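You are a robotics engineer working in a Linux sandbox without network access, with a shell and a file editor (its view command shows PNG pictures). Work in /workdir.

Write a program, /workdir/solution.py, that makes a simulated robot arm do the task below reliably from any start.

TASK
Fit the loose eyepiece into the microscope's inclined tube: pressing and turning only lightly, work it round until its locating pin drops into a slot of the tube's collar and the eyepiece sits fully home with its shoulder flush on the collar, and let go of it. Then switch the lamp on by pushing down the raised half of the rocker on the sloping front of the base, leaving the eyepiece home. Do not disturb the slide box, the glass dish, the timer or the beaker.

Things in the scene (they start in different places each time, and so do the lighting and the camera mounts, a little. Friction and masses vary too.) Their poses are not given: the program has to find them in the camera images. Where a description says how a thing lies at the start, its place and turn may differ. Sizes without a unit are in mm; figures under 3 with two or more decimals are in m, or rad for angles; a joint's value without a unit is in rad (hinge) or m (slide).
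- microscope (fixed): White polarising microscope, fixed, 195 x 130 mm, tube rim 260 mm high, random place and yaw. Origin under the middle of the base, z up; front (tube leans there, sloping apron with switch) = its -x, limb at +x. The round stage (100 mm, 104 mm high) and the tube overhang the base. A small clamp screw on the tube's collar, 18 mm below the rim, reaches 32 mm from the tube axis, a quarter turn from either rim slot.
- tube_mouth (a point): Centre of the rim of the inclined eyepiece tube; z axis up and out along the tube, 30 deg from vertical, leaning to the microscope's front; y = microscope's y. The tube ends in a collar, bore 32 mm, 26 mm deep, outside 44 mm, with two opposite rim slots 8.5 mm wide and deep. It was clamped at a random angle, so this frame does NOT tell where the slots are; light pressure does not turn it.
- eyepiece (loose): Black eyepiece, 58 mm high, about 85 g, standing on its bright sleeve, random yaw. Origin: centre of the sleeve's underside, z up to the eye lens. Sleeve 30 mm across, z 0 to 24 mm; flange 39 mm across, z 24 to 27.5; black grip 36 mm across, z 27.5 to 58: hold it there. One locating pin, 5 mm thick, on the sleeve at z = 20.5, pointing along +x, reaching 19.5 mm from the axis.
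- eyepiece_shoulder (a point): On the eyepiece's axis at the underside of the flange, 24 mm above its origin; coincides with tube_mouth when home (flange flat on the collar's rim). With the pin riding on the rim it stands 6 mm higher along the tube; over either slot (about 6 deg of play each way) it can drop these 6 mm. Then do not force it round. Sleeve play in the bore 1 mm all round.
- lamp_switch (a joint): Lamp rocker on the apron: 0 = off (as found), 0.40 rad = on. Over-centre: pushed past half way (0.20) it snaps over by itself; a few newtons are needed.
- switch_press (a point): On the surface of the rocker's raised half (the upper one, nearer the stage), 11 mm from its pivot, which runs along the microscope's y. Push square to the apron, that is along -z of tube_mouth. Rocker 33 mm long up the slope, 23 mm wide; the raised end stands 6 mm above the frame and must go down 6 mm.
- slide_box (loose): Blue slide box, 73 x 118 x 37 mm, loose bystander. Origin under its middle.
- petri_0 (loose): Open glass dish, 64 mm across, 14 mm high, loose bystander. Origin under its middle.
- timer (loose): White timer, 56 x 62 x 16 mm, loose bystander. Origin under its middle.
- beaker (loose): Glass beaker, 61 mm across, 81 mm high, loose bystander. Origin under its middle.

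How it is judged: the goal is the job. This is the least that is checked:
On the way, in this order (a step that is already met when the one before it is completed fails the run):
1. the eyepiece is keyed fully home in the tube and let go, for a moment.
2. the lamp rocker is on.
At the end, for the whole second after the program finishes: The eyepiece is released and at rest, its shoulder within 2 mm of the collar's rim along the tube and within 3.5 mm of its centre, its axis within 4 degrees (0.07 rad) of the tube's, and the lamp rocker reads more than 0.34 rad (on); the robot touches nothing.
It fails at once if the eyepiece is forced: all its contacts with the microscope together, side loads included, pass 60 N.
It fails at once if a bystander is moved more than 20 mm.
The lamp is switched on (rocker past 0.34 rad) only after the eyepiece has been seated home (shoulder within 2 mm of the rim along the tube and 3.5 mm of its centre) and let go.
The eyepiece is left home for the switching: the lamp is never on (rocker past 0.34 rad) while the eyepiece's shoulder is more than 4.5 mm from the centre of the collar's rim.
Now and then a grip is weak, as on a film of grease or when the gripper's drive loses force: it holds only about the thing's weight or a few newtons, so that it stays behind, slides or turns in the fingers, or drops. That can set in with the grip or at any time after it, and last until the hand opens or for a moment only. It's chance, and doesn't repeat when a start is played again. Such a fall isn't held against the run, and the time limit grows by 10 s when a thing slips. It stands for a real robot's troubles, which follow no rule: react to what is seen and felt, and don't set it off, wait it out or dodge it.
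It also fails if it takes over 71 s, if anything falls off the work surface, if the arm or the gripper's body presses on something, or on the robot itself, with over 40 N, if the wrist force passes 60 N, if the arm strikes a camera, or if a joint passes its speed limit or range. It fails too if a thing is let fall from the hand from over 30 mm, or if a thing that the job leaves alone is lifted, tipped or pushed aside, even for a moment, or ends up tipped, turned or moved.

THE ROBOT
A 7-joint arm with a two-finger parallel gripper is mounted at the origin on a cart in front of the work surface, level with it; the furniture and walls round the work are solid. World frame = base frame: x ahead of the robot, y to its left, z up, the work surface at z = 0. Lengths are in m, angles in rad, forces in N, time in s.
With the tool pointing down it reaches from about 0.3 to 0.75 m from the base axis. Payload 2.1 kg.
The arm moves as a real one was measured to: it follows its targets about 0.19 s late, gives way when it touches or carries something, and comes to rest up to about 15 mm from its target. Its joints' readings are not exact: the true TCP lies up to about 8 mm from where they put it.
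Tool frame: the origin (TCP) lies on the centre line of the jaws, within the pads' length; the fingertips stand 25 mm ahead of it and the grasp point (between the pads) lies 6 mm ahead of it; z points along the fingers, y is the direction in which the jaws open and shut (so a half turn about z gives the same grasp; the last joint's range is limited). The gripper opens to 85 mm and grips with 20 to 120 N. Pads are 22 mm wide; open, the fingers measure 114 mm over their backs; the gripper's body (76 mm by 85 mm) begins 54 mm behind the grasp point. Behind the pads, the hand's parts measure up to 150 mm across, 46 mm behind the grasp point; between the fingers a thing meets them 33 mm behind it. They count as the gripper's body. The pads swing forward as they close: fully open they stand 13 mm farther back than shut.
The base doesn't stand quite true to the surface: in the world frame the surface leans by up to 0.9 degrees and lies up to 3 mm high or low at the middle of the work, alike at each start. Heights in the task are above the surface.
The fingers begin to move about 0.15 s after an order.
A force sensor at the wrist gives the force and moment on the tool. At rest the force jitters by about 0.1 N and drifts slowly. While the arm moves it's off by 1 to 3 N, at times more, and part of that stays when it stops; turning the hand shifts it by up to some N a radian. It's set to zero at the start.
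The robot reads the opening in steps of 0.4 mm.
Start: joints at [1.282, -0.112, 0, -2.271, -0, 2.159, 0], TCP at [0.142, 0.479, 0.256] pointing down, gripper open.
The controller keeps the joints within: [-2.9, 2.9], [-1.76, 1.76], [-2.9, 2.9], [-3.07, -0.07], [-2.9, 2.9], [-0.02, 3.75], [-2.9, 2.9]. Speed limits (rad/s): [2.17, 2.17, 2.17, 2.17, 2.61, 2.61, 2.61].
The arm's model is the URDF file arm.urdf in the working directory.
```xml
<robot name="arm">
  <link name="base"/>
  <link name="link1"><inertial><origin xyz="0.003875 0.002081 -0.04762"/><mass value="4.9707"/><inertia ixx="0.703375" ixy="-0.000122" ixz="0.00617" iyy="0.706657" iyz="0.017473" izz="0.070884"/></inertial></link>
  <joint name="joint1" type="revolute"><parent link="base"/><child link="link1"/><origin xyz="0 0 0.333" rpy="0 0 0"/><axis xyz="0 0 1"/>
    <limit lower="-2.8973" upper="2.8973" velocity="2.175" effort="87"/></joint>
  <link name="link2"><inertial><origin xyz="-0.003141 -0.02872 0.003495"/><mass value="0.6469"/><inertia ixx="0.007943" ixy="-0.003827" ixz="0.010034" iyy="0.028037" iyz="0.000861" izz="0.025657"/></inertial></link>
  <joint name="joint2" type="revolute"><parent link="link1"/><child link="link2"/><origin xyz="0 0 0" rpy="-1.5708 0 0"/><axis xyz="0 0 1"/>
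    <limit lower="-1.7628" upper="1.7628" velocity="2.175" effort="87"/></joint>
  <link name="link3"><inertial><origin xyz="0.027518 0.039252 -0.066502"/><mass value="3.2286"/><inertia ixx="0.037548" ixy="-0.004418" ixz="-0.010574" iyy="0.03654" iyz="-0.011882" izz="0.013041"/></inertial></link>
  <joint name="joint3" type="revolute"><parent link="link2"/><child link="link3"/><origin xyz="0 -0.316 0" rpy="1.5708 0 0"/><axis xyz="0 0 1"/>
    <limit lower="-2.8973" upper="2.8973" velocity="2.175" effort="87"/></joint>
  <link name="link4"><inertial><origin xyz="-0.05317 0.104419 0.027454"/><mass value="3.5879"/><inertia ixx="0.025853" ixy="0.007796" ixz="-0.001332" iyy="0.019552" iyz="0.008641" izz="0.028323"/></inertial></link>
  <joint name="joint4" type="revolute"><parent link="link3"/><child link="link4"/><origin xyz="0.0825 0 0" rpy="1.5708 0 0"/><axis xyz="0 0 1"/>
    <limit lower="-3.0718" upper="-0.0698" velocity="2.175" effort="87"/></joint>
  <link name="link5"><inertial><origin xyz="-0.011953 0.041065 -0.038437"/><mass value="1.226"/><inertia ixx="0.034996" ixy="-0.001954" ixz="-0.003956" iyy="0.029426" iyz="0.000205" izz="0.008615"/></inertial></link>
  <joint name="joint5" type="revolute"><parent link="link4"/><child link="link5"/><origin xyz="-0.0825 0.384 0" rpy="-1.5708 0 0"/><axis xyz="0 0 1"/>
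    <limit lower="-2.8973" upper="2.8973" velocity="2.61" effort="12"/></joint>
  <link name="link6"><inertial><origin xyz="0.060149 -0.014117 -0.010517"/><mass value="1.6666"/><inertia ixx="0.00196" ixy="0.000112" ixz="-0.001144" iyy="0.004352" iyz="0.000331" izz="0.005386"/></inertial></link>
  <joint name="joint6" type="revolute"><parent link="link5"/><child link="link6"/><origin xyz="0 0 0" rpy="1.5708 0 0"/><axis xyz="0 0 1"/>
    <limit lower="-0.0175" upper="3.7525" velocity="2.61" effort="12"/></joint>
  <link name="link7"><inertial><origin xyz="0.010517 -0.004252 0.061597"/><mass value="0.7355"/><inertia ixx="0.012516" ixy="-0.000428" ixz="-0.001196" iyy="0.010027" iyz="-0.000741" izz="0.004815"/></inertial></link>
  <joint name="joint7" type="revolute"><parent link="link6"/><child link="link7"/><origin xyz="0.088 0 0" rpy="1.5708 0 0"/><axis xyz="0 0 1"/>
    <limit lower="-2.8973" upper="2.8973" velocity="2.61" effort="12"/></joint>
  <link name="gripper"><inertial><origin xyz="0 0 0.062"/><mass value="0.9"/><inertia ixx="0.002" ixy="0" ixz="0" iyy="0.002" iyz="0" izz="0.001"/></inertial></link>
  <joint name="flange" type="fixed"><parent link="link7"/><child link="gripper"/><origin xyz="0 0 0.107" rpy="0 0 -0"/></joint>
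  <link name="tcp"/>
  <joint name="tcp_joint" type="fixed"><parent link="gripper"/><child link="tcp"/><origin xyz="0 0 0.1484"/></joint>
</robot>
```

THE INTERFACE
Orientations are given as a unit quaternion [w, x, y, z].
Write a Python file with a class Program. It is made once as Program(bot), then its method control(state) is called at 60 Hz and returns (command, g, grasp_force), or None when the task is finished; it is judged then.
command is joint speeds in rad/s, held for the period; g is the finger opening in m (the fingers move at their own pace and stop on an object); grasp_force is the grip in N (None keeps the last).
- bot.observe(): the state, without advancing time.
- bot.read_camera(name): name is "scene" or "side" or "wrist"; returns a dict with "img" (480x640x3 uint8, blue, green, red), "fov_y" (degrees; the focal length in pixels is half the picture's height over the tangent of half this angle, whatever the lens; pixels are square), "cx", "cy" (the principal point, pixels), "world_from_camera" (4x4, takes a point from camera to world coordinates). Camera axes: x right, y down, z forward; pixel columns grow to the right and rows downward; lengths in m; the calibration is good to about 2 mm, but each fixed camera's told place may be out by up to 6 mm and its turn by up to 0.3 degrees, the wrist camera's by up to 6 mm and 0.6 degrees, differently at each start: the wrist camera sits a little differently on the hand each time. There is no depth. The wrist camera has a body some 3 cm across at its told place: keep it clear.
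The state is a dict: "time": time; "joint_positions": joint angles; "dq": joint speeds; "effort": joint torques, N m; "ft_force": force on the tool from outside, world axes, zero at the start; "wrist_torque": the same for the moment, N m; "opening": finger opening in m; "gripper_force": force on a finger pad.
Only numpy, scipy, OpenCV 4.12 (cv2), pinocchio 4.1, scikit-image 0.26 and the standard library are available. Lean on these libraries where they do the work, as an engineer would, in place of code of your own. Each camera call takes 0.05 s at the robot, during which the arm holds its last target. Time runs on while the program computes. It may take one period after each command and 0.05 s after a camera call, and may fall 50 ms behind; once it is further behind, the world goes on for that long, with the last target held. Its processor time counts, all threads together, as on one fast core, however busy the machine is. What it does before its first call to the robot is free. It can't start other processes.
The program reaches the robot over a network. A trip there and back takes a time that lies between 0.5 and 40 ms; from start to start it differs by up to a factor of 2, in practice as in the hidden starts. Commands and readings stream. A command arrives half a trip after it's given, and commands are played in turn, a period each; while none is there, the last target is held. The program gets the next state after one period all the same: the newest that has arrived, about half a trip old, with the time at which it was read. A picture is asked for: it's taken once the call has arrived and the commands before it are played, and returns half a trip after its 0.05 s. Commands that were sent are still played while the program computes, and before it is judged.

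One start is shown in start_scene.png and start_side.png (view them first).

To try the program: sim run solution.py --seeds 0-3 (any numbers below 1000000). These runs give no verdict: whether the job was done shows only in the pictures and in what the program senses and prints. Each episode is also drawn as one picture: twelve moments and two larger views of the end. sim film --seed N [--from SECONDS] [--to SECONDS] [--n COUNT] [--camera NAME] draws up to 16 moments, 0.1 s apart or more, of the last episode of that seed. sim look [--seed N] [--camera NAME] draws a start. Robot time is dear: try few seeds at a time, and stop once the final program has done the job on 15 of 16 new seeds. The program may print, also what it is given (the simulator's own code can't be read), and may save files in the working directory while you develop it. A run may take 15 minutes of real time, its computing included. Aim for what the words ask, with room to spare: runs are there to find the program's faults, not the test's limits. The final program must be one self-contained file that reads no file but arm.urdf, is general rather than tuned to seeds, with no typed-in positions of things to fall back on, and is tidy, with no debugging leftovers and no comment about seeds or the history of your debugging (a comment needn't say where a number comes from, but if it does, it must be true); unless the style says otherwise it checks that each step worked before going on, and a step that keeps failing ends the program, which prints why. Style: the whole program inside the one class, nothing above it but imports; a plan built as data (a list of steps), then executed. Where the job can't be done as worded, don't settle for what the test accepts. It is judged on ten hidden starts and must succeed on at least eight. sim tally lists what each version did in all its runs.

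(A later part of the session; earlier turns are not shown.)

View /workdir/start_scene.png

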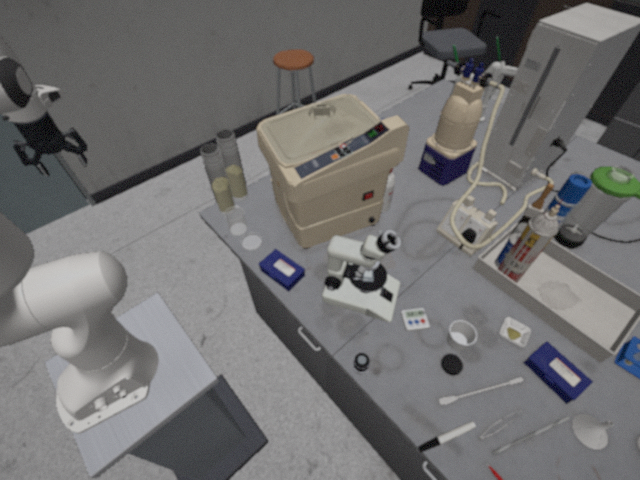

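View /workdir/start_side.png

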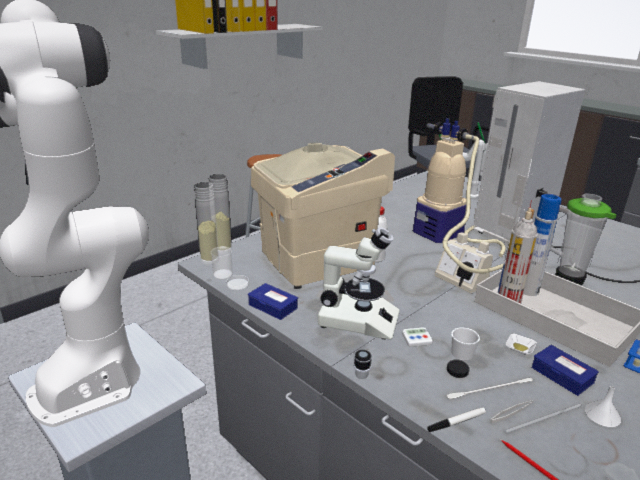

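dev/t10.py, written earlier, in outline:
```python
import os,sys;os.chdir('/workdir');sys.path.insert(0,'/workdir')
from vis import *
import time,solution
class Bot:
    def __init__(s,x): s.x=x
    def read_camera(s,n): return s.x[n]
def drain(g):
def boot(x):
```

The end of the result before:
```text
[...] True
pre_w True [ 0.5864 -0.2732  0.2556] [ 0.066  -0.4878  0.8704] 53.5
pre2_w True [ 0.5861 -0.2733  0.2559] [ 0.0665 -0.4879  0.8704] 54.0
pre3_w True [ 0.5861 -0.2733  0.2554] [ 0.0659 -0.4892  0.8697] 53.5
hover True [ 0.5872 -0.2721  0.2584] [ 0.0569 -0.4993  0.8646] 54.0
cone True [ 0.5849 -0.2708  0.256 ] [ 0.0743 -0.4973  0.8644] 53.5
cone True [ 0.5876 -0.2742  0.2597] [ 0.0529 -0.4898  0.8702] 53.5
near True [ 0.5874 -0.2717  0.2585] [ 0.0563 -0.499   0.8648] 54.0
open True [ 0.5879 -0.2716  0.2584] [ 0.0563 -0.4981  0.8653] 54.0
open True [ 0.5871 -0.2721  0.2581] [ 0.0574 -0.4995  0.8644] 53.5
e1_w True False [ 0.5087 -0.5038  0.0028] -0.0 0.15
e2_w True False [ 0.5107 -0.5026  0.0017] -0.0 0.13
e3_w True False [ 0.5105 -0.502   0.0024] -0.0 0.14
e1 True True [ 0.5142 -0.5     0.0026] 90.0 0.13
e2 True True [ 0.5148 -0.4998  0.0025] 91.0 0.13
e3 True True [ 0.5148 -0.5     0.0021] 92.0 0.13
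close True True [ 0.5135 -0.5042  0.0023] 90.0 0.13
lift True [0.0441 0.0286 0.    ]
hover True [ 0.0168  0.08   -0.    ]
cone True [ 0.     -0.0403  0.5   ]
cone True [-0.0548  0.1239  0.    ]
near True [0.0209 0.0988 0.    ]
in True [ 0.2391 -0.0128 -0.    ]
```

```bash
cd /workdir/dev; cat > t11.py <<'E'
from t10 import *
import sys
from multiprocessing import Pool
S=starts()
def one(seed):
    r=np.random.default_rng(seed);p,_=boot(S[seed%16])
    if seed>=32:
      while 1:
        yaw=np.radians(r.uniform(93,141));M=Tr(r.uniform(.47,.615),r.uniform(-.22,-.148),0)@Rz(yaw);p.mouth=M@Tr(-.051,0,.26)@Ry(-np.pi/6)
        e=np.array([r.uniform(.42,.6),r.uniform(-.5,-.27),0])
        if p.distance(e[None]+[0,0,.02])[0]>.06 and np.hypot(*e[:2])<.73: break
      p.eyepiece=Tr(*e)
    true=p.eyepiece@Rz(r.uniform(0,2*np.pi));slot=r.uniform(0,np.pi);info=dict(views=0,gap=1,jump=0);tick=[0];marks={}
    def look(t=0):
        yield from p.wait(.5)
        v=solution.SimpleNamespace(tool=p.fk(p.ref));v.pose=v.tool@p.mount;return v
    def standing(v,reach):
        info['views']+=1
        if abs(p.bearing(v,true))<80: p.pin_known=True;p.eyepiece=true
        return True
    p.look=look;p.track_standing=standing;p.track_held=p.track_rocker=lambda v:True;p.track_tube=lambda *a:True;p.slot_angle=lambda *a:slot
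    p.scan=lambda v,e,g,*a:g[0];p.fit=lambda v,e,g,*a:(g,1);p.settle=lambda t:p.wait(.3);p.zero_force=lambda:0
    def press(frame,tip,depth,f): yield from p.glide(frame@Tr(0,0,depth)@np.linalg.inv(tip),2)
    p.press=press;p.unload=lambda:0;p.locate_eyepiece=lambda v,g,r:(g,1)
    tr=p.travel
    def travel(*a,**k):
        for _ in tr(*a,**k): info['gap']=min(info['gap'],p.clearance(p.spheres(p.ref)));yield
    p.travel=travel;p.state=dict(p.state,gripper_force=50);res='ok';cpu=time.process_time()
    for n in ('inspect_tube','find_pin','pick_up','carry','slide_in','let_go','switch_on'):
        g=getattr(p,n)()
        try:
            while 1:
                q=p.ref;next(g);tick[0]+=1;p.state['joint_positions']=p.ref;info['jump']=max(info['jump'],abs(p.ref-q).max()*60)
        except StopIteration as e:
            marks[n]=p.ref
            if e.value: res=n+': '+e.value;break
    return seed,res,round(tick[0]/60,1),round(time.process_time()-cpu,1),info['views'],round(info['gap']*1e3),round(info['jump'],1),[np.round(marks[k],1) for k in('pick_up','slide_in','switch_on') if k in marks]
if __name__=='__main__':
  with Pool(4) as P: R=P.map(one,range(int(sys.argv[1])))
  for r in R:
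    if r[0]<16 or r[1]!='ok' or r[5]<8 or r[6]>2: print(*r)
  print(sum(r[1]=='ok' for r in R),len(R),np.mean([r[2] for r in R]),max(r[2] for r in R),np.bincount([r[4] for r in R]))
E
OPENBLAS_NUM_THREADS=1 python3 t11.py 200
```

```text
0 carry: no slot can be reached with this grip 8.0 0.1 2 30 1.5 [array([-0.8,  0.3,  0.1, -2.1,  0.7,  2.1, -2.3])]
1 carry: no slot can be reached with this grip 8.3 0.1 2 30 1.4 [array([-1. ,  0.6,  0.2, -1.8,  0.8,  2.5, -1.7])]
2 carry: no slot can be reached with this grip 14.2 0.2 3 29 1.9 [array([-0.2,  0.3, -0.3, -2.5,  0.3,  3.4, -0.1])]
3 carry: no slot can be reached with this grip 13.0 0.2 3 28 1.9 [array([-0.5,  0.5, -0.1, -1.8, -0.5,  1.9,  2.3])]
4 carry: no slot can be reached with this grip 20.5 0.3 4 -1 1.9 [array([-0.9,  0.6,  0.1, -1.7,  0.4,  1.8, -2.5])]
5 carry: no slot can be reached with this grip 8.2 0.1 2 43 1.7 [array([-1. ,  0.4,  0.1, -2.1,  0.7,  2.2, -2.2])]
6 carry: no slot can be reached with this grip 8.3 0.1 2 -2 1.5 [array([-0.8,  0.6,  0.2, -1.8,  0.7,  2.3, -1.8])]
7 carry: no slot can be reached with this grip 8.2 0.2 2 33 1.6 [array([-0.9,  0.5,  0.1, -1.9,  0.7,  2.1, -2.2])]
8 carry: no slot can be reached with this grip 13.0 0.2 3 47 1.9 [array([-0.2,  0.5, -0.4, -2.1, -0.1,  3.2,  0.4])]
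9 carry: no slot can be reached with this grip 8.1 0.2 2 49 1.5 [array([-1. ,  0.7,  0.1, -1.5,  0.4,  1.7, -2.5])]
10 carry: no slot can be reached with this grip 15.5 0.2 3 3 1.8 [array([-0.5,  0.5, -0.1, -2.2,  0. ,  3.2,  0. ])]
11 carry: no slot can be reached with this grip 17.3 0.2 3 22 1.7 [array([-0.8,  0.4,  0.1, -2.3, -0. ,  3.3, -0. ])]
12 carry: no slot can be reached with this grip 12.9 0.3 3 36 1.9 [array([-0.6,  0.7, -0.1, -1.6, -0.5,  1.9,  2.2])]
13 carry: no slot can be reached with this grip 14.2 0.3 4 40 1.8 [array([-0.5,  0.7, -0.1, -1.5, -0.4,  1.8,  2.4])]
14 carry: no slot can be reached with this grip 14.2 0.3 4 41 1.9 [array([-0.6,  0.8, -0.1, -1.3, -0.4,  1.6,  2.4])]
15 carry: no slot can be reached with this grip 8.3 0.2 2 44 1.4 [array([-0.9,  0.8,  0.1, -1.3,  0.4,  1.7, -2.4])]
16 carry: no slot can be reached with this grip 8.1 0.2 2 30 1.5 [array([-0.8,  0.5,  0.1, -1.8,  0.4,  1.8, -2.5])]
17 carry: no slot can be reached with this grip 17.1 0.4 4 30 1.9 [array([-1. ,  0.8,  0.1, -1.2,  0.5,  1.8, -2.1])]
18 carry: no slot can be reached with this grip 13.1 0.2 3 35 1.9 [array([-0.9,  0.4,  0.1, -2.1,  0.8,  2.3, -2.1])]
19 carry: no slot can be reached with this grip 12.8 0.3 3 39 1.9 [array([-0.5,  0.3, -0.1, -2.2, -1. ,  2.6,  2. ])]
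20 carry: no slot can be reached with this grip 13.8 0.2 3 28 1.9 [array([-0. ,  0.2, -0.5, -2.6,  0.6,  3.4, -0.2])]
21 carry: no slot can be reached with this grip 8.2 0.2 2 43 1.7 [array([-1. ,  0.3,  0.1, -2.1,  0.8,  2.3, -2.1])]
22 carry: no slot can be reached with this grip 15.8 0.2 3 -2 1.9 [array([-0.9,  0.7,  0.1, -1.5,  0.6,  2.1, -2. ])]
23 carry: no slot can be reached with this grip 8.1 0.1 2 33 1.6 [array([-0.9,  0.4,  0.1, -2. ,  0.7,  2.2, -2.1])]
24 carry: no slot can be reached with this grip 12.7 0.2 3 43 1.9 [array([-0.4,  0.5, -0.2, -1.9, -0.9,  2.7,  1.6])]
25 carry: no slot can be reached with this grip 12.8 0.2 3 38 1.9 [array([-0.5,  0.3, -0.1, -2.1, -0.9,  2.4,  2. ])]
26 carry: no slot can be reached with this grip 8.2 0.2 2 31 1.4 [array([-0.9,  0.7,  0.1, -1.6,  0.6,  2.1, -2. ])]
27 carry: no slot can be reached with this grip 9.2 0.2 2 36 1.4 [array([-0.9,  0.5,  0.1, -1.9,  0.8,  2.3, -1.9])]
28 carry: no slot can be reached with this grip 8.3 0.2 2 50 1.4 [array([-1.1,  0.7,  0.1, -1.5,  0.5,  1.9, -2.2])]
29 carry: no slot can be reached with this grip 12.9 0.3 3 38 1.8 [array([-0.5,  0.6, -0.1, -1.6, -0.5,  1.8,  2.3])]
30 carry: no slot can be reached with this grip 12.9 0.3 3 37 1.9 [array([-0.6,  0.7, -0.1, -1.5, -0.5,  1.8,  2.3])]
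31 carry: no slot can be reached with this grip 8.6 0.2 2 44 1.4 [array([-0.9,  0.4,  0.2, -2.1,  1.1,  2.7, -1.8])]
32 carry: no slot can be reached with this grip 15.7 0.3 3 9 1.9 [array([-0.9,  0.5,  0.2, -2. ,  0.9,  2.8, -1.6])]
33 carry: no slot can be reached with this grip 12.9 0.3 3 31 1.9 [array([-0.5,  0.2, -0.1, -2.3, -1.2,  2.7,  1.9])]
34 carry: no slot can be reached with this grip 8.1 0.2 2 30 1.5 [array([-0.9,  0.5,  0.1, -1.9,  0.8,  2.3, -1.9])]
35 carry: no slot can be reached with this grip 12.8 0.3 3 37 1.9 [array([-0.5,  0.7, -0.1, -1.5, -0.6,  2. ,  2. ])]
36 carry: no slot can be reached with this grip 8.5 0.1 2 34 1.5 [array([-0.9,  0.5,  0.1, -1.8,  0.6,  2. , -2.3])]
37 carry: no slot can be reached with this grip 8.0 0.1 2 35 1.4 [array([-1. ,  0.6,  0.1, -1.6,  0.6,  2.1, -2. ])]
38 carry: no slot can be reached with this grip 13.6 0.2 3 9 1.9 [array([-0.5,  0.3, -0.1, -2.2, -1.1,  2.7,  1.8])]
39 carry: no slot can be reached with this grip 8.0 0.2 2 37 1.5 [array([-0.9,  0.6,  0.1, -1.7,  0.5,  1.8, -2.4])]
40 carry: no slot can be reached with this grip 7.9 0.2 2 43 1.5 [array([-0.9,  0.5,  0.1, -1.8,  0.4,  1.8, -2.5])]
41 carry: no slot can be reached with this grip 8.3 0.2 2 41 1.5 [array([-0.9,  0.6,  0.1, -1.6,  0.4,  1.8, -2.4])]
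42 carry: no slot can be reached with this grip 12.4 0.3 3 39 1.9 [array([-0.4,  0.7, -0.1, -1.5, -0.6,  2.1,  1.9])]
43 carry: no slot can be reached with this grip 16.1 0.3 3 3 1.8 [array([-0.9,  0.6,  0.1, -1.8,  0.7,  2.3, -1.9])]
44 carry: no slot can be reached with this grip 16.3 0.4 3 15 1.9 [array([-0.8,  0.6,  0.1, -1.7,  0.7,  2.2, -2. ])]
45 carry: no slot can be reached with this grip 8.0 0.2 2 38 1.6 [array([-0.9,  0.6,  0.1, -1.6,  0.6,  2.1, -2. ])]
46 carry: no slot can be reached with this grip 7.9 0.2 2 37 1.8 [array([-0.9,  0.4,  0.1, -2. ,  0.6,  2. , -2.4])]
47 carry: no slot can be reached with this grip 13.2 0.3 3 28 1.8 [array([-0.4,  0.1, -0. , -2.5, -1.2,  2.6,  2.1])]
48 carry: no slot can be reached with this grip 12.6 0.3 3 38 1.9 [array([-0.3,  0.5, -0.3, -2. , -0.8,  2.9,  1.4])]
49 carry: no slot can be reached with this grip 17.4 0.3 4 34 1.9 [array([-1. ,  0.7,  0.1, -1.6,  0.6,  2.1, -2. ])]
50 carry: no slot can be reached with this grip 13.8 0.3 3 22 1.9 [array([-0.2,  0.4, -0.5, -2.3,  0.1,  3.3,  0.2])]
51 carry: no slot can be reached with this grip 13.4 0.2 3 27 1.9 [array([-0.5,  0.8, -0.1, -1.2, -0.3,  1.5,  2.6])]
52 carry: no slot can be reached with this grip 16.7 0.3 4 28 1.9 [array([-0.5,  0.6, -0.1, -1.7, -0.4,  1.7,  2.6])]
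53 carry: no slot can be reached with this grip 17.5 0.3 4 29 1.9 [array([-1. ,  0.7,  0.1, -1.6,  0.6,  2.1, -2. ])]
54 carry: no slot can be reached with this grip 8.2 0.1 2 39 1.4 [array([-1. ,  0.7,  0.1, -1.6,  0.7,  2.2, -1.9])]
55 carry: no slot can be reached with this grip 8.6 0.2 2 45 1.4 [array([-0.9,  0.3,  0.1, -2.2,  1. ,  2.5, -2. ])]
56 carry: no slot can be reached with this grip 15.8 0.2 3 28 1.8 [array([-0.6,  0.4, -0. , -2.3,  0. ,  3.3,  0. ])]
57 carry: no slot can be reached with this grip 14.4 0.2 3 34 1.9 [array([-0.5,  0.8, -0.1, -1.4, -0.4,  1.7,  2.4])]
58 carry: no slot can be reached with this grip 13.3 0.2 3 26 1.8 [array([-0.4,  0.2, -0.1, -2.4, -1.1,  2.5,  2. ])]
59 carry: no slot can be reached with this grip 12.8 0.2 3 38 1.9 [array([-0.5,  0.4, -0.2, -2. , -0.9,  2.6,  1.8])]
60 carry: no slot can be reached with this grip 8.0 0.1 2 50 1.5 [array([-1. ,  0.7,  0.1, -1.5,  0.5,  1.9, -2.2])]
61 carry: no slot can be reached with this grip 13.2 0.2 3 13 1.9 [array([ 0.1,  0.5, -0.7, -2.2, -0.2,  3.1,  0.8])]
62 carry: no slot can be reached with this grip 8.0 0.1 2 45 1.4 [array([-0.9,  0.6,  0.1, -1.7,  0.4,  1.8, -2.5])]
63 carry: no slot can be reached with this grip 12.8 0.2 3 31 1.9 [array([-0.4,  0.7, -0.1, -1.5, -0.5,  1.9,  2.1])]
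64 carry: no slot can be reached with this grip 8.2 0.1 2 44 1.6 [array([-1.1,  0.6,  0.1, -1.7,  0.6,  2.1, -2.1])]
65 carry: no slot can be reached with this grip 13.1 0.3 3 37 1.9 [array([-0.2,  0.5, -0.6, -2.3,  0. ,  3.2,  0.5])]
66 carry: no slot can be reached with this grip 8.2 0.1 2 43 1.4 [array([-0.9,  0.8,  0.1, -1.3,  0.5,  1.7, -2.3])]
67 carry: no slot can be reached with this grip 18.7 0.2 4 -13 1.9 [array([-1.3,  0.3,  0.5, -2.5, -0.5,  3.3,  0.1])]
68 carry: no slot can be reached with this grip 13.2 0.2 3 29 1.8 [array([-0.1,  0.5, -0.6, -2.1, -0.2,  3.1,  0.7])]
69 carry: no slot can be reached with this grip 7.9 0.2 2 41 1.6 [array([-0.9,  0.6,  0.1, -1.7,  0.7,  2.2, -2. ])]
70 carry: no slot can be reached with this grip 14.4 0.3 3 8 1.8 [array([-0.8,  0.5,  0.1, -2.1,  0. ,  3.2, -0.1])]
71 carry: no slot can be reached with this grip 13.5 0.3 3 39 1.8 [array([-0.3,  0.5, -0.4, -2. , -0.8,  2.9,  1.4])]
72 carry: no slot can be reached with this grip 7.9 0.2 2 46 1.8 [array([-0.9,  0.6,  0.1, -1.7,  0.6,  2. , -2.2])]
73 carry: no slot can be reached with this grip 14.3 0.3 3 28 1.9 [array([-0.6,  0.5, -0.2, -2.1, -0. ,  3.2,  0.2])]
74 carry: no slot can be reached with this grip 7.9 0.2 2 42 1.8 [array([-0.9,  0.6,  0.1, -1.6,  0.6,  2. , -2.1])]
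75 carry: no slot can be reached with this grip 19.3 0.3 4 22 1.8 [array([-0.8,  0.3,  0.1, -2.1,  0.6,  2.1, -2.4])]
76 carry: no slot can be reached with this grip 12.9 0.3 3 32 1.9 [array([-0.5,  0.6, -0.1, -1.6, -0.5,  1.8,  2.3])]
77 carry: no slot can be reached with this grip 12.8 0.3 3 34 1.9 [array([-1.3,  0.4,  0.5, -2.4, -0.2,  3.3, -0.1])]
78 carry: no slot can be reached with this grip 8.0 0.1 2 34 1.4 [array([-0.9,  0.7,  0.1, -1.6,  0.6,  2.1, -2. ])]
79 carry: no slot can be reached with this grip 12.9 0.2 3 35 1.9 [array([-0.6,  0.7, -0.1, -1.5, -0.5,  1.9,  2.3])]
80 carry: no slot can be reached with this grip 17.4 0.2 4 40 1.9 [array([-1. ,  0.8,  0.1, -1.3,  0.5,  1.9, -2. ])]
81 carry: no slot can be reached with this grip 8.7 0.1 2 30 1.5 [array([-0.9,  0.7,  0.1, -1.5,  0.5,  1.9, -2.2])]
82 carry: no slot can be reached with this grip 15.5 0.2 3 0 1.9 [array([-0.1,  0.5, -0.5, -2.1, -0.2,  3.1,  0.6])]
83 carry: no slot can be reached with this grip 14.7 0.3 3 9 1.8 [array([-0.3,  0.4, -0.4, -2.4,  0.2,  3.3,  0.1])]
84 carry: no slot can be reached with this grip 13.8 0.2 3 28 1.9 [array([-0.9,  0.3,  0.1, -2.1,  0.8,  2.2, -2.2])]
85 carry: no slot can be reached with this grip 13.5 0.3 3 24 1.9 [array([-0.5,  0.7, -0.1, -1.4, -0.3,  1.6,  2.6])]
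86 carry: no slot can be reached with this grip 8.1 0.2 2 48 1.6 [array([-1. ,  0.5,  0.1, -1.8,  0.7,  2.1, -2.1])]
87 carry: no slot can be reached with this grip 12.7 0.3 3 20 1.9 [array([-0.5,  0.3, -0.2, -2.4,  0.1,  3.3,  0. ])]
88 carry: no slot can be reached with this grip 15.5 0.3 3 0 1.7 [array([-0.4,  0.3, -0.1, -2.4,  0.1,  3.3,  0. ])]
89 carry: no slot can be reached with this grip 8.0 0.2 2 47 1.4 [array([-1. ,  0.5,  0.1, -1.8,  0.5,  1.9, -2.4])]
90 carry: no slot can be reached with this grip 13.1 0.3 3 25 1.9 [array([ 0.5,  0.5, -1.1, -2.4, -0.4,  3.2,  1.1])]
91 carry: no slot can be reached with this grip 19.5 0.3 4 19 1.8 [array([-0.3,  0.2, -0.1, -2.3, -1. ,  2.5,  2. ])]
92 carry: no slot can be reached with this grip 17.5 0.4 4 40 1.9 [array([-1.1,  0.8,  0.1, -1.3,  0.5,  1.8, -2.2])]
93 carry: no slot can be reached with this grip 19.6 0.4 4 8 1.9 [array([-0.9,  0.4,  0.1, -1.9,  0.7,  2.2, -2.1])]
94 carry: no slot can be reached with this grip 13.0 0.3 3 37 1.8 [array([-0.5,  0.6, -0.1, -1.7, -0.5,  1.9,  2.4])]
95 carry: no slot can be reached with this grip 8.3 0.2 2 45 1.5 [array([-1. ,  0.5,  0.1, -1.9,  0.7,  2.2, -2.1])]
96 carry: no slot can be reached with this grip 8.0 0.2 2 45 1.4 [array([-0.9,  0.6,  0.1, -1.6,  0.5,  1.9, -2.3])]
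97 carry: no slot can be reached with this grip 15.8 0.3 3 24 1.9 [array([-0.8,  0.4,  0.1, -2.3, -0. ,  3.3, -0.1])]
98 carry: no slot can be reached with this grip 12.9 0.3 3 46 1.9 [array([-0.5,  0.5, -0.2, -1.9, -0.9,  2.5,  1.8])]
99 carry: no slot can be reached with this grip 8.5 0.1 2 30 1.6 [array([-0.8,  0.6,  0.1, -1.7,  0.7,  2.2, -1.9])]
100 carry: no slot can be reached with this grip 8.2 0.1 2 29 1.6 [array([-0.9,  0.3,  0.1, -2.1,  0.6,  2. , -2.4])]
101 carry: no slot can be reached with this grip 13.8 0.3 4 36 1.9 [array([-0.4,  0.8, -0.1, -1.3, -0.5,  1.8,  2.2])]
102 carry: no slot can be reached with this grip 8.1 0.2 2 34 1.7 [array([-0.9,  0.4,  0.1, -2. ,  0.7,  2.2, -2.2])]
103 carry: no slot can be reached with this grip 10.8 0.2 2 24 1.4 [array([-0.9,  0.5,  0.2, -1.9,  0.8,  2.5, -1.8])]
104 carry: no slot can be reached with this grip 8.6 0.2 2 48 1.4 [array([-1. ,  0.3,  0.1, -2.1,  0.9,  2.4, -2. ])]
105 carry: no slot can be reached with this grip 12.6 0.2 3 42 1.9 [array([ 0. ,  0.4, -0.6, -2.3,  0.1,  3.2,  0.4])]
106 carry: no slot can be reached with this grip 8.8 0.2 2 40 1.4 [array([-1.1,  0.5,  0.2, -1.8,  0.8,  2.4, -1.9])]
107 carry: no slot can be reached with this grip 15.2 0.3 3 20 1.8 [array([-0.3,  0.4, -0.3, -2.3,  0.1,  3.3,  0.1])]
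108 carry: no slot can be reached with this grip 12.6 0.3 3 46 1.9 [array([-0.5,  0.4, -0.2, -2.1, -1.1,  2.7,  1.7])]
109 carry: no slot can be reached with this grip 12.8 0.3 3 45 1.9 [array([-0.4,  0.3, -0.1, -2.2, -1.1,  2.6,  1.9])]
110 carry: no slot can be reached with this grip 13.9 0.3 4 41 1.9 [array([-0.5,  0.9, -0.1, -1.2, -0.4,  1.7,  2.3])]
111 carry: no slot can be reached with this grip 12.9 0.2 3 37 1.8 [array([-0.5,  0.5, -0.1, -1.8, -0.7,  2.1,  2.1])]
112 carry: no slot can be reached with this grip 8.1 0.1 2 45 1.6 [array([-1.1,  0.5,  0.1, -1.9,  0.7,  2.2, -2. ])]
113 carry: no slot can be reached with this grip 18.1 0.2 3 -5 1.9 [array([-1.4,  0.5,  0.8, -2.3,  0.2,  3.1, -0.8])]
114 carry: no slot can be reached with this grip 9.1 0.1 2 29 1.7 [array([-0.9,  0.5,  0.1, -1.8,  0.7,  2.2, -2. ])]
115 carry: no slot can be reached with this grip 13.7 0.2 3 19 1.9 [array([-0.5,  0.3, -0.1, -2.2, -1.1,  2.7,  1.9])]
116 carry: no slot can be reached with this grip 8.5 0.1 2 33 1.4 [array([-0.9,  0.5,  0.2, -1.8,  0.8,  2.5, -1.8])]
117 carry: no slot can be reached with this grip 14.2 0.3 3 -3 1.9 [array([-0. ,  0.3, -0.5, -2.4,  0.4,  3.3,  0. ])]
118 carry: no slot can be reached with this grip 12.8 0.3 3 43 1.9 [array([-0.5,  0.3, -0.1, -2.2, -1. ,  2.5,  2. ])]
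119 carry: no slot can be reached with this grip 16.1 0.3 4 17 1.9 [array([-0.4,  0.2, -0.1, -2.4, -1.1,  2.5,  2. ])]
120 carry: no slot can be reached with this grip 9.9 0.2 2 31 1.8 [array([-0.9,  0.6,  0.1, -1.6,  0.6,  2. , -2.2])]
121 carry: no slot can be reached with this grip 8.0 0.2 2 37 1.6 [array([-0.9,  0.5,  0.1, -1.9,  0.7,  2.2, -2.1])]
122 carry: no slot can be reached with this grip 8.2 0.2 2 29 1.8 [array([-0.9,  0.3,  0.1, -2.2,  0.7,  2.2, -2.2])]
123 carry: no slot can be reached with this grip 8.2 0.2 2 42 1.7 [array([-1.1,  0.6,  0.1, -1.8,  0.6,  2.1, -2.1])]
124 carry: no slot can be reached with this grip 13.3 0.3 3 -2 1.9 [array([ 0.2,  0.5, -0.8, -2.2, -0.5,  3.1,  1.2])]
125 carry: no slot can be reached with this grip 8.5 0.2 2 50 1.8 [array([-1.1,  0.5,  0.1, -1.8,  0.7,  2.2, -2. ])]
126 carry: no slot can be reached with this grip 8.0 0.2 2 33 1.5 [array([-1. ,  0.6,  0.1, -1.7,  0.7,  2.2, -1.9])]
127 carry: no slot can be reached with this grip 11.0 0.2 2 6 1.4 [array([-0.9,  0.6,  0.2, -1.8,  0.8,  2.5, -1.7])]
128 carry: no slot can be reached with this grip 8.1 0.2 2 50 1.7 [array([-1.1,  0.7,  0.1, -1.6,  0.6,  2.1, -2. ])]
129 carry: no slot can be reached with this grip 10.5 0.2 2 14 1.5 [array([-0.8,  0.5,  0.1, -1.8,  0.7,  2.3, -2. ])]
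130 carry: no slot can be reached with this grip 13.2 0.3 3 26 1.8 [array([-0.4,  0.1, -0.1, -2.5, -1.3,  2.7,  2. ])]
131 carry: no slot can be reached with this grip 13.9 0.3 4 36 1.9 [array([-0.6,  0.7, -0.1, -1.4, -0.5,  1.8,  2.3])]
132 carry: no slot can be reached with this grip 11.6 0.2 3 21 1.8 [array([-0.4,  0.5, -0.2, -2.2,  0. ,  3.2,  0.1])]
133 carry: no slot can be reached with this grip 16.2 0.3 3 -2 1.8 [array([-0.6,  0.3,  0. , -2.4, -0. ,  3.3, -0. ])]
134 carry: no slot can be reached with this grip 8.1 0.2 2 48 1.7 [array([-0.9,  0.6,  0.1, -1.6,  0.7,  2.2, -1.9])]
135 carry: no slot can be reached with this grip 8.2 0.2 2 33 1.4 [array([-0.9,  0.6,  0.1, -1.8,  0.7,  2.3, -1.9])]
136 carry: no slot can be reached with this grip 8.1 0.2 2 32 1.6 [array([-0.9,  0.3,  0.1, -2.1,  0.7,  2.1, -2.3])]
137 carry: no slot can be reached with this grip 8.0 0.2 2 41 1.8 [array([-0.9,  0.6,  0.1, -1.7,  0.6,  2.1, -2.1])]
138 carry: no slot can be reached with this grip 12.7 0.2 3 32 1.9 [array([-0.5,  0.2, -0.1, -2.4, -1.1,  2.6,  2. ])]
139 carry: no slot can be reached with this grip 18.7 0.3 4 9 1.9 [array([-0.9,  0.3,  0.1, -2.2,  0.7,  2.1, -2.3])]
140 carry: no slot can be reached with this grip 8.1 0.2 2 43 1.7 [array([-0.9,  0.6,  0.1, -1.6,  0.4,  1.7, -2.6])]
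141 carry: no slot can be reached with this grip 8.7 0.2 2 42 1.5 [array([-0.9,  0.3,  0.1, -2.2,  1. ,  2.5, -2. ])]
142 carry: no slot can be reached with this grip 20.0 0.4 4 -20 1.9 [array([-0.8,  0.8,  0.1, -1.4,  0.5,  1.8, -2.2])]
143 carry: no slot can be reached with this grip 17.7 0.3 3 -7 1.8 [array([-0.8,  0.7,  0.1, -1.5,  0.5,  1.8, -2.3])]
144 carry: no slot can be reached with this grip 13.3 0.3 3 24 1.9 [array([-0.6,  0.7, -0.1, -1.4, -0.4,  1.6,  2.5])]
145 carry: no slot can be reached with this grip 8.1 0.2 2 41 1.6 [array([-1. ,  0.6,  0.2, -1.7,  0.7,  2.4, -1.8])]
146 carry: no slot can be reached with this grip 13.4 0.3 3 35 1.8 [array([-0.6,  0.7, -0.1, -1.5, -0.5,  1.9,  2.2])]
147 carry: no slot can be reached with this grip 13.1 0.3 3 17 1.8 [array([-0.4,  0.3, -0.1, -2.3, -1.2,  2.8,  1.8])]
148 carry: no slot can be reached with this grip 16.1 0.3 4 17 1.9 [array([-1.3,  0.5,  0.6, -2.2,  0. ,  3.2, -0.5])]
149 carry: no slot can be reached with this grip 17.6 0.3 3 -1 1.9 [array([-1.2,  0.5,  0.6, -2.2,  0. ,  3.2, -0.5])]
150 carry: no slot can be reached with this grip 8.2 0.2 2 39 1.8 [array([-0.9,  0.4,  0.1, -2. ,  0.7,  2.1, -2.2])]
151 carry: no slot can be reached with this grip 8.1 0.1 2 36 1.5 [array([-0.9,  0.6,  0.1, -1.8,  0.7,  2.2, -2. ])]
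152 carry: no slot can be reached with this grip 8.0 0.1 2 39 1.4 [array([-0.9,  0.5,  0.1, -1.7,  0.5,  1.9, -2.4])]
153 carry: no slot can be reached with this grip 15.7 0.3 3 10 1.8 [array([-0.2,  0.5, -0.4, -2.1, -0. ,  3.2,  0.4])]
154 find_pin: the pin does not show 8.6 0.1 2 33 1.9 []
155 carry: no slot can be reached with this grip 8.0 0.2 2 46 1.4 [array([-1. ,  0.7,  0.1, -1.5,  0.6,  2. , -2.1])]
156 carry: no slot can be reached with this grip 8.7 0.1 2 34 1.4 [array([-1.1,  0.6,  0.1, -1.6,  0.5,  1.9, -2.3])]
157 carry: no slot can be reached with this grip 13.2 0.2 3 38 1.8 [array([-0.5,  0.7, -0.1, -1.4, -0.4,  1.7,  2.4])]
158 carry: no slot can be reached with this grip 17.0 0.2 4 21 1.9 [array([-0.4,  0.3, -0.1, -2.4,  0.1,  3.4, -0. ])]
159 carry: no slot can be reached with this grip 12.9 0.2 3 36 1.9 [array([-0.5,  0.6, -0.1, -1.7, -0.6,  2. ,  2.3])]
160 carry: no slot can be reached with this grip 8.1 0.1 2 30 1.5 [array([-1. ,  0.5,  0.1, -1.8,  0.7,  2.2, -2.1])]
161 carry: no slot can be reached with this grip 12.8 0.1 3 22 1.9 [array([-0.5,  0.2, -0.1, -2.3, -1.1,  2.6,  1.9])]
162 carry: no slot can be reached with this grip 13.1 0.2 3 24 1.9 [array([-0.5,  0.8, -0.1, -1.2, -0.4,  1.6,  2.4])]
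163 carry: no slot can be reached with this grip 8.2 0.1 2 33 1.8 [array([-0.9,  0.6,  0.2, -1.8,  0.8,  2.4, -1.7])]
164 carry: no slot can be reached with this grip 13.3 0.2 3 35 1.8 [array([-0.6,  0.7, -0.1, -1.4, -0.4,  1.7,  2.4])]
165 carry: no slot can be reached with this grip 7.9 0.1 2 34 1.4 [array([-0.8,  0.5,  0.1, -1.9,  0.6,  2.1, -2.2])]
166 carry: no slot can be reached with this grip 10.9 0.1 2 -13 1.4 [array([-0.9,  0.4,  0.1, -2. ,  0.8,  2.4, -1.9])]
167 carry: no slot can be reached with this grip 12.9 0.1 3 27 1.9 [array([-0.5,  0.1, -0.1, -2.4, -1.2,  2.6,  2. ])]
168 carry: no slot can be reached with this grip 19.8 0.2 5 -6 1.8 [array([-1.2,  0.5,  0.6, -2.3, -0. ,  3.2, -0.5])]
169 carry: no slot can be reached with this grip 12.8 0.3 3 23 1.9 [array([-0.2,  0.5, -0.5, -2.1, -0.1,  3.1,  0.5])]
170 carry: no slot can be reached with this grip 12.8 0.2 3 41 1.9 [array([ 0. ,  0.4, -0.6, -2.4,  0.3,  3.3,  0.2])]
171 carry: no slot can be reached with this grip 8.2 0.2 2 28 1.7 [array([-0.9,  0.3,  0.1, -2.1,  0.8,  2.2, -2.2])]
172 carry: no slot can be reached with this grip 16.4 0.3 4 10 1.9 [array([-0.4,  0.3, -0.1, -2.1, -1. ,  2.5,  1.9])]
173 carry: no slot can be reached with this grip 9.1 0.2 2 41 1.4 [array([-1. ,  0.7,  0.1, -1.5,  0.5,  1.9, -2.2])]
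174 carry: no slot can be reached with this grip 8.0 0.2 2 50 1.4 [array([-1.1,  0.7,  0.1, -1.6,  0.6,  2. , -2.1])]
175 carry: no slot can be reached with this grip 12.9 0.3 3 35 1.9 [array([-0.5,  0.5, -0.1, -1.8, -0.6,  2.1,  2.1])]
176 carry: no slot can be reached with this grip 16.1 0.3 3 -6 1.9 [array([-0.7,  0.4,  0.2, -2.1,  1. ,  2.6, -1.8])]
177 carry: no slot can be reached with this grip 14.8 0.3 3 33 1.8 [array([-0.5,  0.6, -0.1, -1.6, -0.3,  1.7,  2.6])]
178 carry: no slot can be reached with this grip 8.2 0.2 2 29 1.7 [array([-1. ,  0.6,  0.1, -1.7,  0.7,  2.2, -1.9])]
179 carry: no slot can be reached with this grip 13.2 0.4 3 29 1.9 [array([-0.4,  0.6, -0.1, -1.7, -0.3,  1.7,  2.6])]
180 carry: no slot can be reached with this grip 8.2 0.2 2 50 1.6 [array([-1.1,  0.6,  0.1, -1.7,  0.6,  2. , -2.2])]
181 carry: no slot can be reached with this grip 8.0 0.2 2 48 1.4 [array([-1. ,  0.6,  0.1, -1.6,  0.6,  2. , -2.2])]
182 carry: no slot can be reached with this grip 17.8 0.3 3 7 1.9 [array([-0.9,  0.6,  0.1, -1.7,  0.6,  2. , -2.2])]
183 carry: no slot can be reached with this grip 8.2 0.2 2 40 1.4 [array([-0.8,  0.5,  0. , -1.7,  0.3,  1.7, -2.6])]
184 carry: no slot can be reached with this grip 16.3 0.2 3 -20 1.7 [array([-1.5,  0.5,  0.9, -2.4,  0. ,  3.2, -0.7])]
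185 carry: no slot can be reached with this grip 13.4 0.2 3 9 1.9 [array([ 0.1,  0.5, -0.8, -2.3, -0. ,  3.2,  0.6])]
186 carry: no slot can be reached with this grip 15.5 0.2 3 -9 1.9 [array([-0. ,  0.4, -0.5, -2.3,  0.1,  3.3,  0.2])]
187 carry: no slot can be reached with this grip 8.1 0.1 2 43 1.4 [array([-1.1,  0.7,  0.1, -1.6,  0.6,  2.1, -1.9])]
188 carry: no slot can be reached with this grip 8.2 0.1 2 38 1.6 [array([-0.9,  0.4,  0.1, -1.9,  0.7,  2.2, -2.1])]
189 carry: no slot can be reached with this grip 17.9 0.2 3 14 1.9 [array([-1. ,  0.7,  0.1, -1.5,  0.4,  1.7, -2.4])]
190 carry: no slot can be reached with this grip 18.3 0.2 4 24 1.9 [array([-0.9,  0.7,  0.1, -1.5,  0.5,  1.9, -2.2])]
191 carry: no slot can be reached with this grip 8.2 0.2 2 35 1.5 [array([-0.9,  0.5,  0.1, -1.8,  0.6,  2.1, -2.2])]
192 carry: no slot can be reached with this grip 8.2 0.1 2 29 1.4 [array([-0.8,  0.3,  0.1, -2.1,  0.6,  2. , -2.4])]
193 carry: no slot can be reached with this grip 8.2 0.3 2 50 1.6 [array([-1.1,  0.6,  0.1, -1.7,  0.7,  2.1, -2.1])]
194 carry: no slot can be reached with this grip 15.9 0.5 4 -4 1.9 [array([ 0.3,  0.5, -0.9, -2.3, -0.2,  3.1,  0.9])]
195 carry: no slot can be reached with this grip 14.6 0.2 3 29 1.8 [array([-0.4,  0.7, -0.1, -1.5, -0.3,  1.7,  2.6])]
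196 carry: no slot can be reached with this grip 15.7 0.1 3 24 1.7 [array([-1.1,  0.3,  0.5, -2.4, -0.3,  3.3, -0. ])]
197 carry: no slot can be reached with this grip 8.5 0.1 2 50 1.4 [array([-1. ,  0.5,  0.2, -1.9,  0.9,  2.5, -1.8])]
198 carry: no slot can be reached with this grip 14.8 0.2 3 7 1.9 [array([-0.3,  0.4, -0.3, -2.3,  0.1,  3.3,  0.1])]
199 carry: no slot can be reached with this grip 18.1 0.3 4 -15 1.9 [array([ 0.3,  0.4, -0.9, -2.5,  0.4,  3.3,  0.2])]
0 200 12.0185 20.5 [ 0  0 85 89 25  1]
```

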